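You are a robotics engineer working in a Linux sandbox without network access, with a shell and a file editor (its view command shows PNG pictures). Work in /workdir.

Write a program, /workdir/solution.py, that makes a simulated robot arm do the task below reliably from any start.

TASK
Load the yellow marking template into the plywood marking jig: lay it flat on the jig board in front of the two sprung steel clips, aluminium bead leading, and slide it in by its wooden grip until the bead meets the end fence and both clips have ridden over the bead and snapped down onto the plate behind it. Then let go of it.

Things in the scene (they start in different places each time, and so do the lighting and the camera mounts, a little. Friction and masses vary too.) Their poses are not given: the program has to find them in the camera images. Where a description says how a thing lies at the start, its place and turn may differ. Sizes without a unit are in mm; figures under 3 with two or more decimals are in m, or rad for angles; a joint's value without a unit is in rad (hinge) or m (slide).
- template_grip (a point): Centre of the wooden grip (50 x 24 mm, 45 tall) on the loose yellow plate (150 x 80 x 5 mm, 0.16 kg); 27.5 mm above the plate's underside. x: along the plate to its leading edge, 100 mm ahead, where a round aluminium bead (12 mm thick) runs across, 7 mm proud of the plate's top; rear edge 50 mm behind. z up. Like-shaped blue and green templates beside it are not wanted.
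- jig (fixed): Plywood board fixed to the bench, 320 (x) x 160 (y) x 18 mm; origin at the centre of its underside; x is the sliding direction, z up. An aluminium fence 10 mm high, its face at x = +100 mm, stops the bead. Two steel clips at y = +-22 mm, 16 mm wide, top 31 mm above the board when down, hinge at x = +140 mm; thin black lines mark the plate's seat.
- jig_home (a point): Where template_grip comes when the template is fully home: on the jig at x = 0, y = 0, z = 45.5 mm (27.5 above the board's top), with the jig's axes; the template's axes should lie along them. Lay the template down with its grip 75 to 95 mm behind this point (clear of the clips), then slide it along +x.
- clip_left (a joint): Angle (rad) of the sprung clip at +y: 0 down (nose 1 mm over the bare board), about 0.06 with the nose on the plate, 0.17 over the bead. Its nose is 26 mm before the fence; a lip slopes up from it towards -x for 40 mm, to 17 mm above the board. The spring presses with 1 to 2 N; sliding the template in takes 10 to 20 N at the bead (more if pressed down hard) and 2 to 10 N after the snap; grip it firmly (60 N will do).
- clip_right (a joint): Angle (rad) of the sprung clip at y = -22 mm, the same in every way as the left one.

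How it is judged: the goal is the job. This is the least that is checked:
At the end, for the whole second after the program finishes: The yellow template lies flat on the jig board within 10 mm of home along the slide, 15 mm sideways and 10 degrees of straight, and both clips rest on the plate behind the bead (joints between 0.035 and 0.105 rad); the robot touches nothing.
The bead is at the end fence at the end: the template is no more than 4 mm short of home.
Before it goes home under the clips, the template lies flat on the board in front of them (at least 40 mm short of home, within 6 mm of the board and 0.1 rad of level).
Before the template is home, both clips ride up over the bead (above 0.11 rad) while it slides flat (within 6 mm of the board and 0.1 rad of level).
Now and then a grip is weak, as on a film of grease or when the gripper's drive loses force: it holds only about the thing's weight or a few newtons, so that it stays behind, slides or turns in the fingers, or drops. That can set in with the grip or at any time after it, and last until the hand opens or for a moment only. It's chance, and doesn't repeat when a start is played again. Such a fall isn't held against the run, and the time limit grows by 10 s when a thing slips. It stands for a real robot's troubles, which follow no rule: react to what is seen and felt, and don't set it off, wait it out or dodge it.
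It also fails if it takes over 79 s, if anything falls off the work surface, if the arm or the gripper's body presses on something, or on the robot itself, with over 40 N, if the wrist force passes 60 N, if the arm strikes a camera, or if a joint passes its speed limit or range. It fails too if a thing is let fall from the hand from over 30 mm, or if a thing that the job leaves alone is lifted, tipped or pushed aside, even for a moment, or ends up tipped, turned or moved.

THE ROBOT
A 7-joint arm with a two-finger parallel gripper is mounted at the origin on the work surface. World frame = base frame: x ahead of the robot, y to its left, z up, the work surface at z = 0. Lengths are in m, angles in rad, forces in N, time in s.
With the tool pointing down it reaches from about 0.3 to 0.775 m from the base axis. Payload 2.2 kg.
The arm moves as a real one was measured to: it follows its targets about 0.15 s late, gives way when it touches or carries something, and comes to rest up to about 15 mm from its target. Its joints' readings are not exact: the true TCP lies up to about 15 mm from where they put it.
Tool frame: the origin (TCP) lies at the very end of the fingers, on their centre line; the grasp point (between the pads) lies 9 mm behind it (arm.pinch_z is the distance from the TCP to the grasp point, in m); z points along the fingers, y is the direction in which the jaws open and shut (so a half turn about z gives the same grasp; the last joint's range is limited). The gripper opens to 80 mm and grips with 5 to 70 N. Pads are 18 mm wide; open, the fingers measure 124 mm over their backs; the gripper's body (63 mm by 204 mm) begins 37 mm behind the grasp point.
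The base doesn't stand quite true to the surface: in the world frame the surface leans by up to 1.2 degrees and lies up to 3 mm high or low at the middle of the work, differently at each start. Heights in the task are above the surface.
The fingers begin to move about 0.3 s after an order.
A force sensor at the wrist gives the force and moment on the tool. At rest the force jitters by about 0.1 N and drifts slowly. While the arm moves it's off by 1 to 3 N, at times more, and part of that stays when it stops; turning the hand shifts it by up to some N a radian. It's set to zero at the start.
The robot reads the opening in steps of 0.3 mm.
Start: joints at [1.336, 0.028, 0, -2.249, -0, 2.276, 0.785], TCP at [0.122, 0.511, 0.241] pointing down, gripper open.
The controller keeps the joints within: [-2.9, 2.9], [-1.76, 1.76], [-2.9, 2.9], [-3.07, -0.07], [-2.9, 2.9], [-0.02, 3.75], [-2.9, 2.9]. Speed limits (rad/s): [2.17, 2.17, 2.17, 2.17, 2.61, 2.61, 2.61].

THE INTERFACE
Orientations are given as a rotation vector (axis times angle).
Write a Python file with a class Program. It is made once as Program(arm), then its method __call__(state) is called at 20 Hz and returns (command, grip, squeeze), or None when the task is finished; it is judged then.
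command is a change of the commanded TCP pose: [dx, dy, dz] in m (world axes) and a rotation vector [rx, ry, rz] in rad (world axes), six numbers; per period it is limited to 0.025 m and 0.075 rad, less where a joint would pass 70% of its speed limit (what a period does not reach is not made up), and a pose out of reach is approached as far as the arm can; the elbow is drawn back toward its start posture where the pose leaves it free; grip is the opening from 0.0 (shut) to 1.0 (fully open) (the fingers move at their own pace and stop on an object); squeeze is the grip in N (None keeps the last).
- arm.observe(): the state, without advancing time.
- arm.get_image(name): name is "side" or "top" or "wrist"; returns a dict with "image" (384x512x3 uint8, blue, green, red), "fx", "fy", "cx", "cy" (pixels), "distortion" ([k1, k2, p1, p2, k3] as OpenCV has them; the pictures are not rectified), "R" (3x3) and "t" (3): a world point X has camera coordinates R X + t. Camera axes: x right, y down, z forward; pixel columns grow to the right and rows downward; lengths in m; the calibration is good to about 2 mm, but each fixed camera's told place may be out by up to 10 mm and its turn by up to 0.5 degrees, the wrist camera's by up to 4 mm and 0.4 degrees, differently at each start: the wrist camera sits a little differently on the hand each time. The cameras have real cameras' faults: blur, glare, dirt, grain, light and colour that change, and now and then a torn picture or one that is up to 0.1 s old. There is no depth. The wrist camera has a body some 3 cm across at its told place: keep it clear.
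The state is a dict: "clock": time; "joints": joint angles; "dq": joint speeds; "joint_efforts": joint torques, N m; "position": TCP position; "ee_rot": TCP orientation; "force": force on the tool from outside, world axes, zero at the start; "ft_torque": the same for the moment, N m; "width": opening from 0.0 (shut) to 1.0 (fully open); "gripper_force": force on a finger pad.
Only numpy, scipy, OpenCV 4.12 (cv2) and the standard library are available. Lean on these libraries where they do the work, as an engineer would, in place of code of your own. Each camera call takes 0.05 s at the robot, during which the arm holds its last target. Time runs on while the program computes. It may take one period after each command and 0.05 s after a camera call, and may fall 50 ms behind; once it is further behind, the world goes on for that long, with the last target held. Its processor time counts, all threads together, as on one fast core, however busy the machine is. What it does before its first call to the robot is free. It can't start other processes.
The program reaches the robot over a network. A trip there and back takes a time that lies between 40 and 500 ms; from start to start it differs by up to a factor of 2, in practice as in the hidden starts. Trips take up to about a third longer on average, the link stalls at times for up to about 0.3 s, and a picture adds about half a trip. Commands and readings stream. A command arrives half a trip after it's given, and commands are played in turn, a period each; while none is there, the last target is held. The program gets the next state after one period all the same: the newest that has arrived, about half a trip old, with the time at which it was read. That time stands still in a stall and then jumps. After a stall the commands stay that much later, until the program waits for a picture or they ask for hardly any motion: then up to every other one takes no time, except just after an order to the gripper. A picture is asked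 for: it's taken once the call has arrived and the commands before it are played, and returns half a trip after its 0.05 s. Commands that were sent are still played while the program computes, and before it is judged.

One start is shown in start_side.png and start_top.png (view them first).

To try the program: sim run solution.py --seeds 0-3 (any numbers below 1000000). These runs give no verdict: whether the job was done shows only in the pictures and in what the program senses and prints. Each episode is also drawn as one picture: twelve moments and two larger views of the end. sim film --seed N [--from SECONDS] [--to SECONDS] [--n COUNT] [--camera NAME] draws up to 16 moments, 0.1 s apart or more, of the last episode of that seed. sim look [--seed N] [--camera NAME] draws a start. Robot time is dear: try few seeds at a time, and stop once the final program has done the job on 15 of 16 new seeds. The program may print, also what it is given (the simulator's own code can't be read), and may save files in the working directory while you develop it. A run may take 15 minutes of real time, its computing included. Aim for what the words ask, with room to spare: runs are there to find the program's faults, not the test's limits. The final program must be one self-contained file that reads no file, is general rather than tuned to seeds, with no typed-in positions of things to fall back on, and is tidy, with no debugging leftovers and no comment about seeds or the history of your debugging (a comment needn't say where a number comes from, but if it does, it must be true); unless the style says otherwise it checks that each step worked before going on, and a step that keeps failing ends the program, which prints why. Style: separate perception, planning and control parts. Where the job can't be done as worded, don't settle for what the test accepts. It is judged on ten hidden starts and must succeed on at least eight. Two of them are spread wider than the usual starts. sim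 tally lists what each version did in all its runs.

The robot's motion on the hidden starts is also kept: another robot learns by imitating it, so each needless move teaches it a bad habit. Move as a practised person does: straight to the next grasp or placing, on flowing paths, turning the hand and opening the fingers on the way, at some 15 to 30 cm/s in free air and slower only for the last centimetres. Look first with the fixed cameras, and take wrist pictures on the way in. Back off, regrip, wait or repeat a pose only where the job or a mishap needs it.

View /workdir/start_side.png

View /workdir/start_top.png

```bash
cd /workdir; ls -la; sim --help; sim run --help; sim look --help; sim film --help; nproc; python3 -c "import numpy,scipy,cv2;print(numpy.__version__,scipy.__version__,cv2.__version__)"
```

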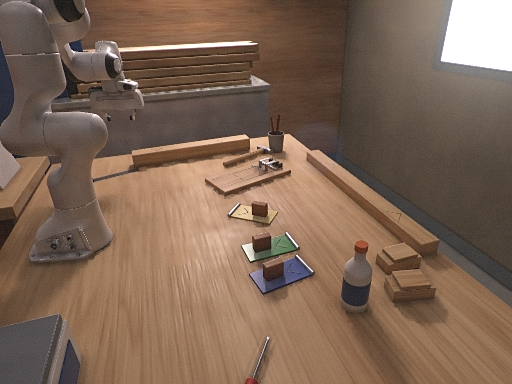

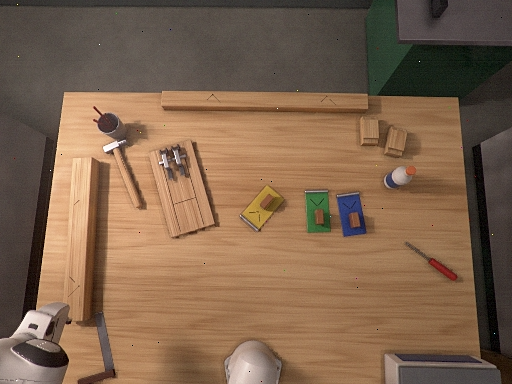

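```text
total 636
drwxr-xr-x  3 agent agent   4096 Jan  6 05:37 .
drwxr-xr-x 23 root  root    4096 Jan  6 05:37 ..
drwxr-xr-x  2 agent agent   4096 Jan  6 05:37 pics
-rw-r--r--  1 agent agent 313773 Jan  1  1970 start_side.png
-rw-r--r--  1 agent agent 322461 Jan  1  1970 start_top.png
usage: sim [-h] {run,look,film,tally} ...

positional arguments:
  {run,look,film,tally}

options:
  -h, --help            show this help message and exit
usage: sim run [-h] [--seeds SEEDS] [--film] program

positional arguments:
  program

options:
  -h, --help     show this help message and exit
  --seeds SEEDS
  --film
usage: sim look [-h] [--seed SEED] [--camera CAMERA]

options:
  -h, --help       show this help message and exit
  --seed SEED
  --camera CAMERA
usage: sim film [-h] [--seed SEED] [--from START] [--to STOP] [--n N]
                [--camera CAMERA]

options:
  -h, --help       show this help message and exit
  --seed SEED
  --from START
  --to STOP
  --n N
  --camera CAMERA
4
2.3.5 1.16.1 4.12.0
```

```bash
cd /workdir; for s in 0 1 2; do sim look --seed $s; done; sim look --seed 0 --camera wrist; ls pics; sim tally
```

```text
picture: /workdir/pics/look_1.png
picture: /workdir/pics/look_2.png
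picture: /workdir/pics/look_3.png
picture: /workdir/pics/look_4.png
look_1.png
look_2.png
look_3.png
look_4.png
no runs yet
```

View /workdir/pics/look_1.png

View /workdir/pics/look_2.png

View /workdir/pics/look_4.png

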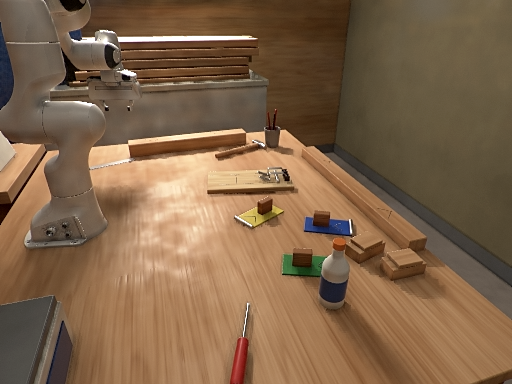

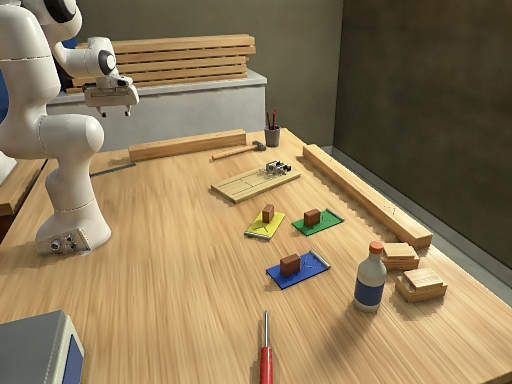

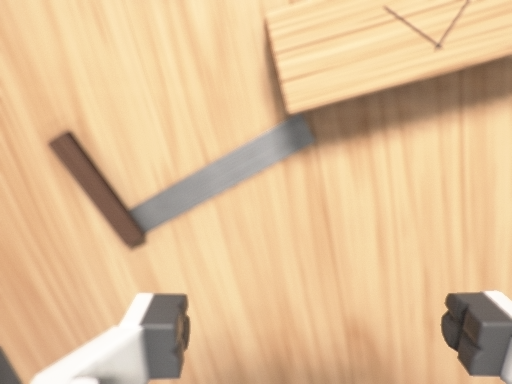

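```bash
cd /workdir; mkdir -p data; cat > cap.py <<'E'
import numpy as np, pickle, time, os
class Program:
    def __init__(s, arm):
        s.arm=arm
    def __call__(s, st):
        d={'st':st}
        for n in ['top','side','wrist']:
            d[n]=s.arm.get_image(n)
            print(n, s.arm.observe()['clock'])
        k=len(os.listdir('data'))
        pickle.dump(d,open('data/cap_%d_%d.pkl'%(time.time()*1000,os.getpid()),'wb'))
        np.set_printoptions(precision=4,suppress=True)
        if k<1:
            print(st, s.arm.pinch_z, [a for a in dir(s.arm) if a[0]!='_'])
            for n in ['top','side','wrist']:
                print({k:v for k,v in d[n].items() if k!='image'})
        return None
E
sim run cap.py --seeds 0-1; ls data pics
```

```text
seed 0: ran (2.76 s)
  peaks (forces smoothed over 0.04 s; joint_speed as a share of its limit): {'wrist_N': 0.05, 'joint_speed': 0.0}
  printed:
    top 0.325
    side 0.8417
    wrist 1.325
    {'clock': 0.0, 'joints': array([ 1.3359,  0.0312,  0.0001, -2.2481, -0.    ,  2.2763,  0.7854]), 'dq': array([-0.0009, -0.0003, -0.0007,  0.0002,  0.0006,  0.0016,  0.    ]), 'joint_efforts': array([ -0.1385, -30.4125,  -0.0138,  21.1497,   0.4627,   2.3862,
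            -0.0286]), 'position': array([0.1221, 0.5105, 0.2396]), 'ee_rot': array([ 2.4649,  1.9448, -0.0036]), 'force': array([0., 0., 0.]), 'ft_torque': array([-0.0037, -0.0024, -0.0056]), 'gripper_force': 0.0, 'width': 1.0017391304347827} 0.0088 ['PlanningError', 'get_image', 'observe', 'pinch_z']
    {'fx': 345.69066666666663, 'fy': 345.25333333333333, 'cx': 259.22266666666667, 'cy': 191.72933333333333, 'distortion': array([-0.0562,  0.0644,  0.0006,  0.0008, -0.0208]), 'R': array([[-0.0101, -0.9999, -0.0097],
           [-0.9815,  0.0118, -0.1913],
           [ 0.1914,  0.0076, -0.9815]]), 't': array([-0.0352,  0.5686,  1.095 ])}
    {'fx': 345.12, 'fy': 344.74666666666667, 'cx': 263.21733333333333, 'cy': 191.98, 'distortion': array([-0.0546,  0.0641,  0.0003, -0.    , -0.0207]), 'R': array([[ 0.9527, -0.3039,  0.0009],
           [-0.1392, -0.4391, -0.8876],
           [ 0.2701,  0.8455, -0.4606]]), 't': array([-0.5513,  0.1134,  1.049 ])}
    {'fx': 346.968, 'fy': 346.576, 'cx': 258.32399999999996, 'cy': 191.57999999999998, 'distortion': array([-0.0546,  0.0603,  0.0001,  0.0009, -0.0196]), 'R': array([[ 0.9724, -0.2334, -0.0001],
           [-0.2212, -0.9218,  0.3184],
           [-0.0744, -0.3096, -0.948 ]]), 't': array([0.0172, 0.4565, 0.5031])}
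seed 1: ran (3.67 s)
  peaks (forces smoothed over 0.04 s; joint_speed as a share of its limit): {'wrist_N': 0.05, 'joint_speed': 0.0}
  printed:
    top 0.5083
    side 1.3333
    wrist 2.075
2 run
data:
cap_1799213873888_1119.pkl
cap_1799213874594_1118.pkl

pics:
look_1.png
look_2.png
look_3.png
look_4.png
```

```bash
cd /workdir; sed -i "s/'data\/cap_%d_%d.pkl'/'data\/cap_%d_%d.pkl'/" cap.py; sim run cap.py --seeds 2-15 | grep -E "seed|wrist [0-9]"; ls data pics; cat > mont.py <<'E'
import pickle,glob,cv2,numpy as np
fs=sorted(glob.glob('data/cap_*'))
ims=[pickle.load(open(f,'rb'))['top']['image'][70:300,90:420] for f in fs]
ims=[cv2.resize(i,None,fx=1.5,fy=1.5,interpolation=cv2.INTER_CUBIC) for i in ims]
cv2.imwrite('m.png',np.vstack([np.hstack(ims[i:i+4]) for i in range(0,16,4)]))
E
python3 mont.py
```

View /workdir/m.png

```text
seed 2: ran (3.13 s)
    wrist 1.6583
seed 3: ran (3.67 s)
    wrist 2.1333
seed 4: ran (2.78 s)
    wrist 1.275
seed 5: ran (3.24 s)
    wrist 1.75
seed 6: ran (3.68 s)
    wrist 2.15
seed 7: ran (2.84 s)
    wrist 1.275
seed 8: ran (3.82 s)
    wrist 2.2
seed 9: ran (2.9 s)
    wrist 1.4167
seed 10: ran (3.72 s)
    wrist 2.1167
seed 11: ran (3.25 s)
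    wrist 1.7667
seed 12: ran (3.73 s)
    wrist 2.1833
seed 13: ran (2.94 s)
    wrist 1.4833
seed 14: ran (2.79 s)
    wrist 1.35
seed 15: ran (2.99 s)
    wrist 1.5333
data:
cap_1799213873888_1119.pkl
cap_1799213874594_1118.pkl
cap_1799213885785_1450.pkl
cap_1799213886366_1453.pkl
cap_1799213887380_1451.pkl
cap_1799213888099_1452.pkl
cap_1799213893058_1939.pkl
cap_1799213893116_2020.pkl
cap_1799213895150_2073.pkl
cap_1799213895459_2077.pkl
cap_1799213899858_2634.pkl
cap_1799213900422_2659.pkl
cap_1799213902034_2793.pkl
cap_1799213902242_2789.pkl
cap_1799213905022_3301.pkl
cap_1799213906594_3306.pkl

pics:
look_1.png
look_2.png
look_3.png
look_4.png
```

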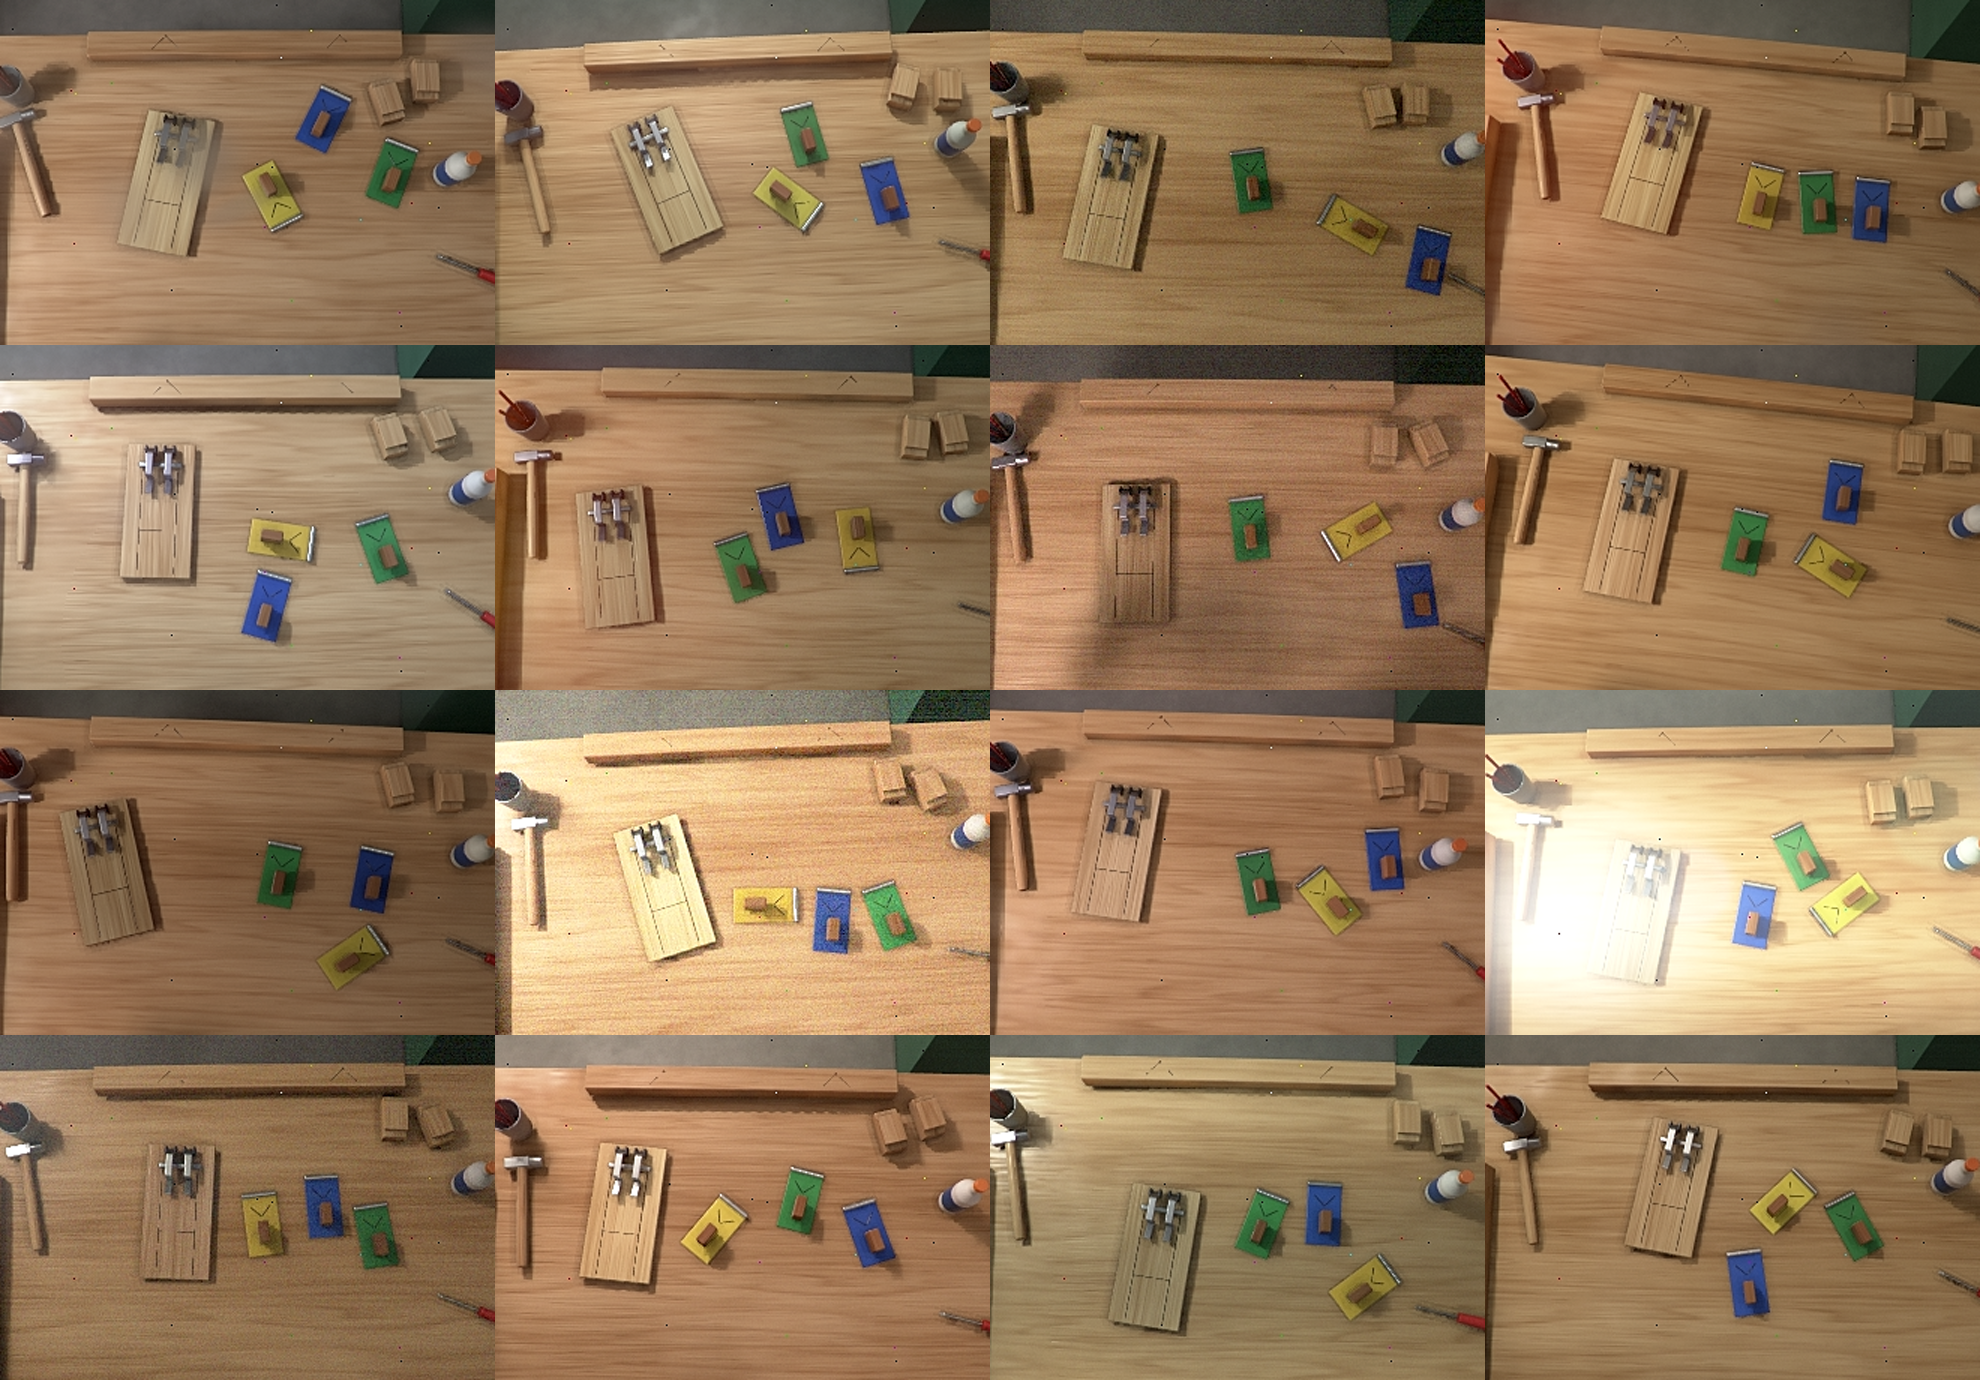

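```bash
cd /workdir; cat > rect.py <<'E'
import pickle,glob,cv2,numpy as np
fs=sorted(glob.glob('data/cap_*'))
def proj(c,X):
    K=np.array([[c['fx'],0,c['cx']],[0,c['fy'],c['cy']],[0,0,1]])
    return cv2.projectPoints(X.reshape(-1,3),cv2.Rodrigues(c['R'])[0],c['t'],K,c['distortion'])[0].reshape(X.shape[:-1]+(2,))
def rect(c,z):
    xs=np.arange(0.85,0.25,-0.0015); ys=np.arange(0.5,-0.45,-0.0015)
    X=np.stack(np.broadcast_arrays(xs[:,None],ys[None],z),-1).astype(float)
    m=proj(c,X).astype(np.float32)
    return cv2.remap(c['image'],m,None,cv2.INTER_CUBIC)
rows=[]
for i in [0,6,9,11]:
    d=pickle.load(open(fs[i],'rb'))
    rows.append(np.hstack([rect(d['top'],0.018),rect(d['side'],0.018)]))
cv2.imwrite('m.png',np.vstack(rows))
E
python3 rect.py
```

View /workdir/m.png

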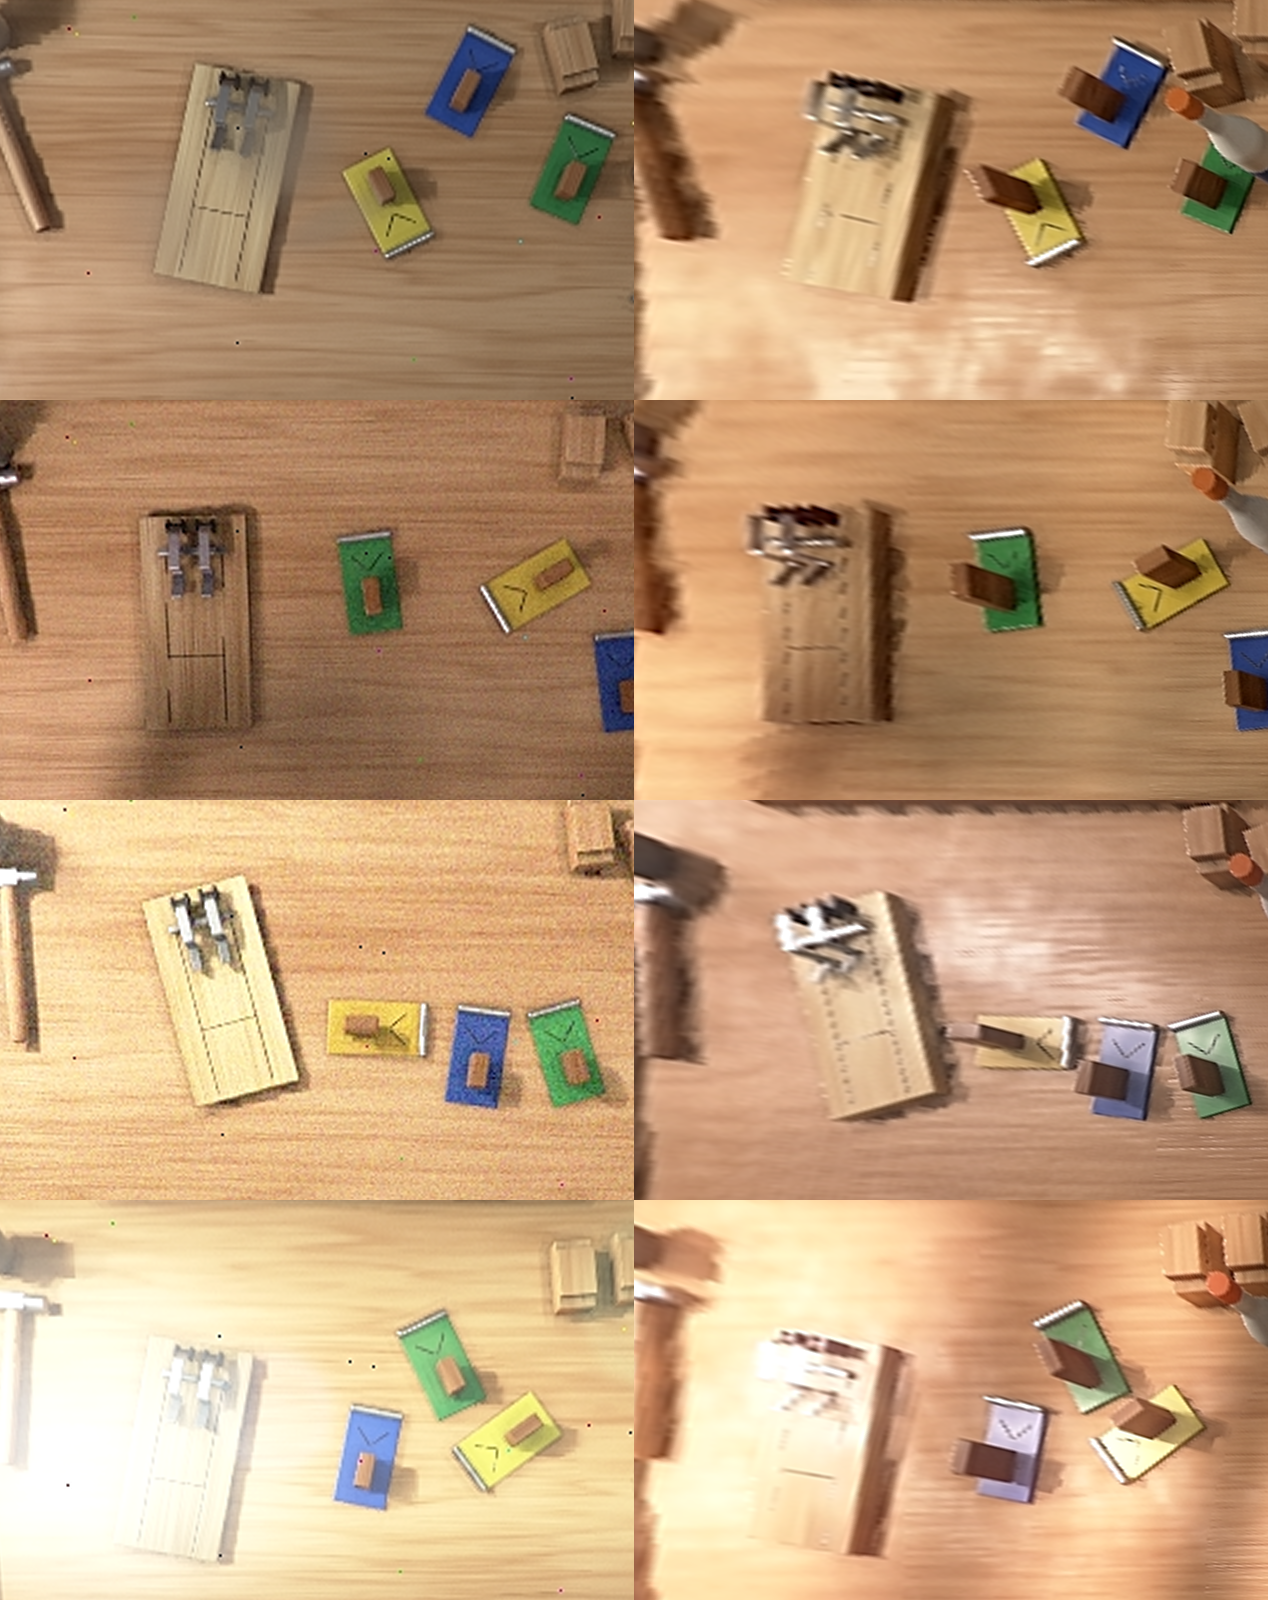

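```bash
cd /workdir; cat > coarse.py <<'E'
import numpy as np, cv2, time
from scipy.spatial.transform import Rotation as Rot
def proj(c,X):
    P=X@c['R'].T+c['t']; x=P[...,0]/P[...,2]; y=P[...,1]/P[...,2]
    k1,k2,p1,p2,k3=c['distortion']; r=np.minimum(x*x+y*y,1.5); g=1+r*(k1+r*(k2+r*k3))
    return np.stack([c['fx']*(x*g+2*p1*x*y+p2*(r+2*x*x))+c['cx'],c['fy']*(y*g+p1*(r+2*y*y)+2*p2*x*y)+c['cy']],-1)
X0,Y0,S=0.2,-0.6,0.003
def rect(c,img,z):
    xs=np.arange(X0,0.92,S); ys=np.arange(Y0,0.6,S)
    X=np.stack(np.broadcast_arrays(xs[None],ys[:,None],z),-1).astype(float)
    return cv2.remap(img,proj(c,X).astype(np.float32),None,cv2.INTER_LINEAR,borderMode=cv2.BORDER_REPLICATE)
def yellow(img):
    b,g,r=cv2.split(img.astype(np.float32))
    return (np.minimum(r,g)-b-0.7*np.abs(r-g))/(np.maximum(r,g)+15)
def local(n,a):
    u=(np.arange(-n,n+1)*S); x,y=np.meshgrid(u,u)
    return x*np.cos(a)+y*np.sin(a), -x*np.sin(a)+y*np.cos(a)
def find_t(c):
    Y=np.maximum(rect(c,yellow(cv2.medianBlur(c['image'],3)),0.005),0)
    best=(-9,)
    for a in np.radians(np.arange(0,360,10)):
        x,y=local(42,a)
        inn=(x>-.05)&(x<.088)&(abs(y)<.04)&~((abs(x)<.03)&(abs(y)<.018))
        out=(x>-.062)&(x<.1)&(abs(y)<.052)&~inn
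        k=(inn/inn.sum()-out/out.sum()).astype(np.float32)
        r=cv2.filter2D(Y,-1,k); _,v,_,p=cv2.minMaxLoc(r)
        if v>best[0]: best=(v,X0+p[0]*S,Y0+p[1]*S,a)
    return best
def find_j(c):
    G=np.log(rect(c,c['image'].astype(np.float32).mean(2),0.018)+10)
    G=cv2.GaussianBlur(G,(0,0),0.7)
    xx=cv2.Sobel(G,-1,2,0,ksize=3);yy=cv2.Sobel(G,-1,0,2,ksize=3);xy=cv2.Sobel(G,-1,1,1,ksize=3)
    gx=cv2.Sobel(G,-1,1,0);gy=cv2.Sobel(G,-1,0,1)
    res=[]
    for a in np.radians(np.arange(-80,81,3)):
        x,y=local(62,a); cs,sn=np.cos(a),np.sin(a)
        def sq(m):
            return m/(np.abs(m)+np.sqrt(cv2.blur(m*m,(25,25)))+1e-3)
        ry=sq(xx*sn*sn-2*xy*sn*cs+yy*cs*cs); rx=sq(xx*cs*cs+2*xy*sn*cs+yy*sn*sn)
        ey=np.abs(sq(-gx*sn+gy*cs)); ex=np.abs(sq(gx*cs+gy*sn))
        tri=lambda d:np.maximum(0,1-abs(d)/0.004)
        ks=[(ry,tri(abs(y)-.042)*(x>-.155)*(x<.07)),(rx,2*tri(x+.052)*(abs(y)<.04)),(ey,tri(abs(y)-.08)*(abs(x)<.16)),(ex,tri(abs(x)-.16)*(abs(y)<.08))]
        r=sum(cv2.filter2D(m,-1,k.astype(np.float32)) for m,k in ks)/sum(k.sum() for m,k in ks)
        _,v,_,p=cv2.minMaxLoc(r); res.append((v,X0+p[0]*S,Y0+p[1]*S,a))
    res.sort(reverse=True)
    return res[0]
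if __name__=='__main__':
    import glob,pickle
    np.set_printoptions(precision=3,suppress=True)
    for f in sorted(glob.glob('data/cap_*')):
        d=pickle.load(open(f,'rb')); t=time.time(); a=find_t(d['top']); t1=time.time(); b=find_j(d['top'])
        print(np.array(a),np.array(b),round(t1-t,2),round(time.time()-t1,2), np.array(find_t(d['side'])))
E
python3 coarse.py
```

```text
[ 0.261  0.569 -0.069  3.665] [ 0.6    0.584  0.159 -0.192] 0.31 1.62 [ 0.173  0.56  -0.072  3.665]
[ 0.267  0.542 -0.093  4.014] [0.536 0.59  0.177 0.384] 0.22 1.46 [ 0.227  0.551 -0.117  4.014]
[ 0.198  0.476 -0.315  1.047] [ 0.558  0.548  0.27  -0.14 ] 0.34 2.42 [ 0.119  0.488 -0.285  4.189]
[ 0.211  0.527 -0.069  6.109] [ 0.509  0.608  0.189 -0.14 ] 0.38 2.46 [ 0.154  0.527 -0.213  0.175]
[ 0.211  0.542 -0.075  4.538] [ 0.47   0.614  0.183 -0.035] 0.38 2.45 [ 0.137  0.542 -0.066  4.538]
[ 0.178  0.557 -0.267  3.316] [0.417 0.482 0.294 0.175] 0.38 2.53 [ 0.094  0.557 -0.267  3.316]
[ 0.212  0.587 -0.327  2.094] [0.454 0.518 0.207 0.017] 0.37 2.47 [ 0.171  0.59  -0.312  2.094]
[ 0.219  0.497 -0.255  1.047] [ 0.517  0.542  0.231 -0.035] 0.36 2.48 [ 0.162  0.506 -0.222  4.189]
[ 0.248  0.371 -0.264  5.411] [0.501 0.572 0.294 0.279] 0.39 2.44 [ 0.141  0.371 -0.264  5.236]
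[ 0.198  0.512 -0.042  4.712] [0.534 0.566 0.171 0.279] 0.34 1.75 [ 0.059  0.491 -0.039  4.712]
[ 0.274  0.473 -0.258  0.698] [0.491 0.227 0.597 0.017] 0.24 1.29 [ 0.145  0.476 -0.24   0.524]
[ 0.218  0.506 -0.282  2.269] [ 0.496  0.479  0.225 -0.192] 0.2 1.3 [ 0.092  0.518 -0.279  2.269]
[ 0.18   0.539 -0.045  0.175] [ 0.494  0.593  0.156 -0.035] 0.19 1.4 [ 0.105  0.524 -0.045  0.   ]
[0.238 0.53  0.063 5.585] [ 0.567  0.584  0.255 -0.087] 0.2 1.31 [0.186 0.515 0.066 5.585]
[ 0.192  0.386 -0.297  5.411] [ 0.482  0.458  0.168 -0.14 ] 0.19 1.73 [ 0.101  0.377 -0.306  5.411]
[ 0.238  0.587 -0.099  5.411] [ 0.521  0.635  0.147 -0.192] 0.23 1.87 [ 0.135  0.578 -0.114  5.411]
```

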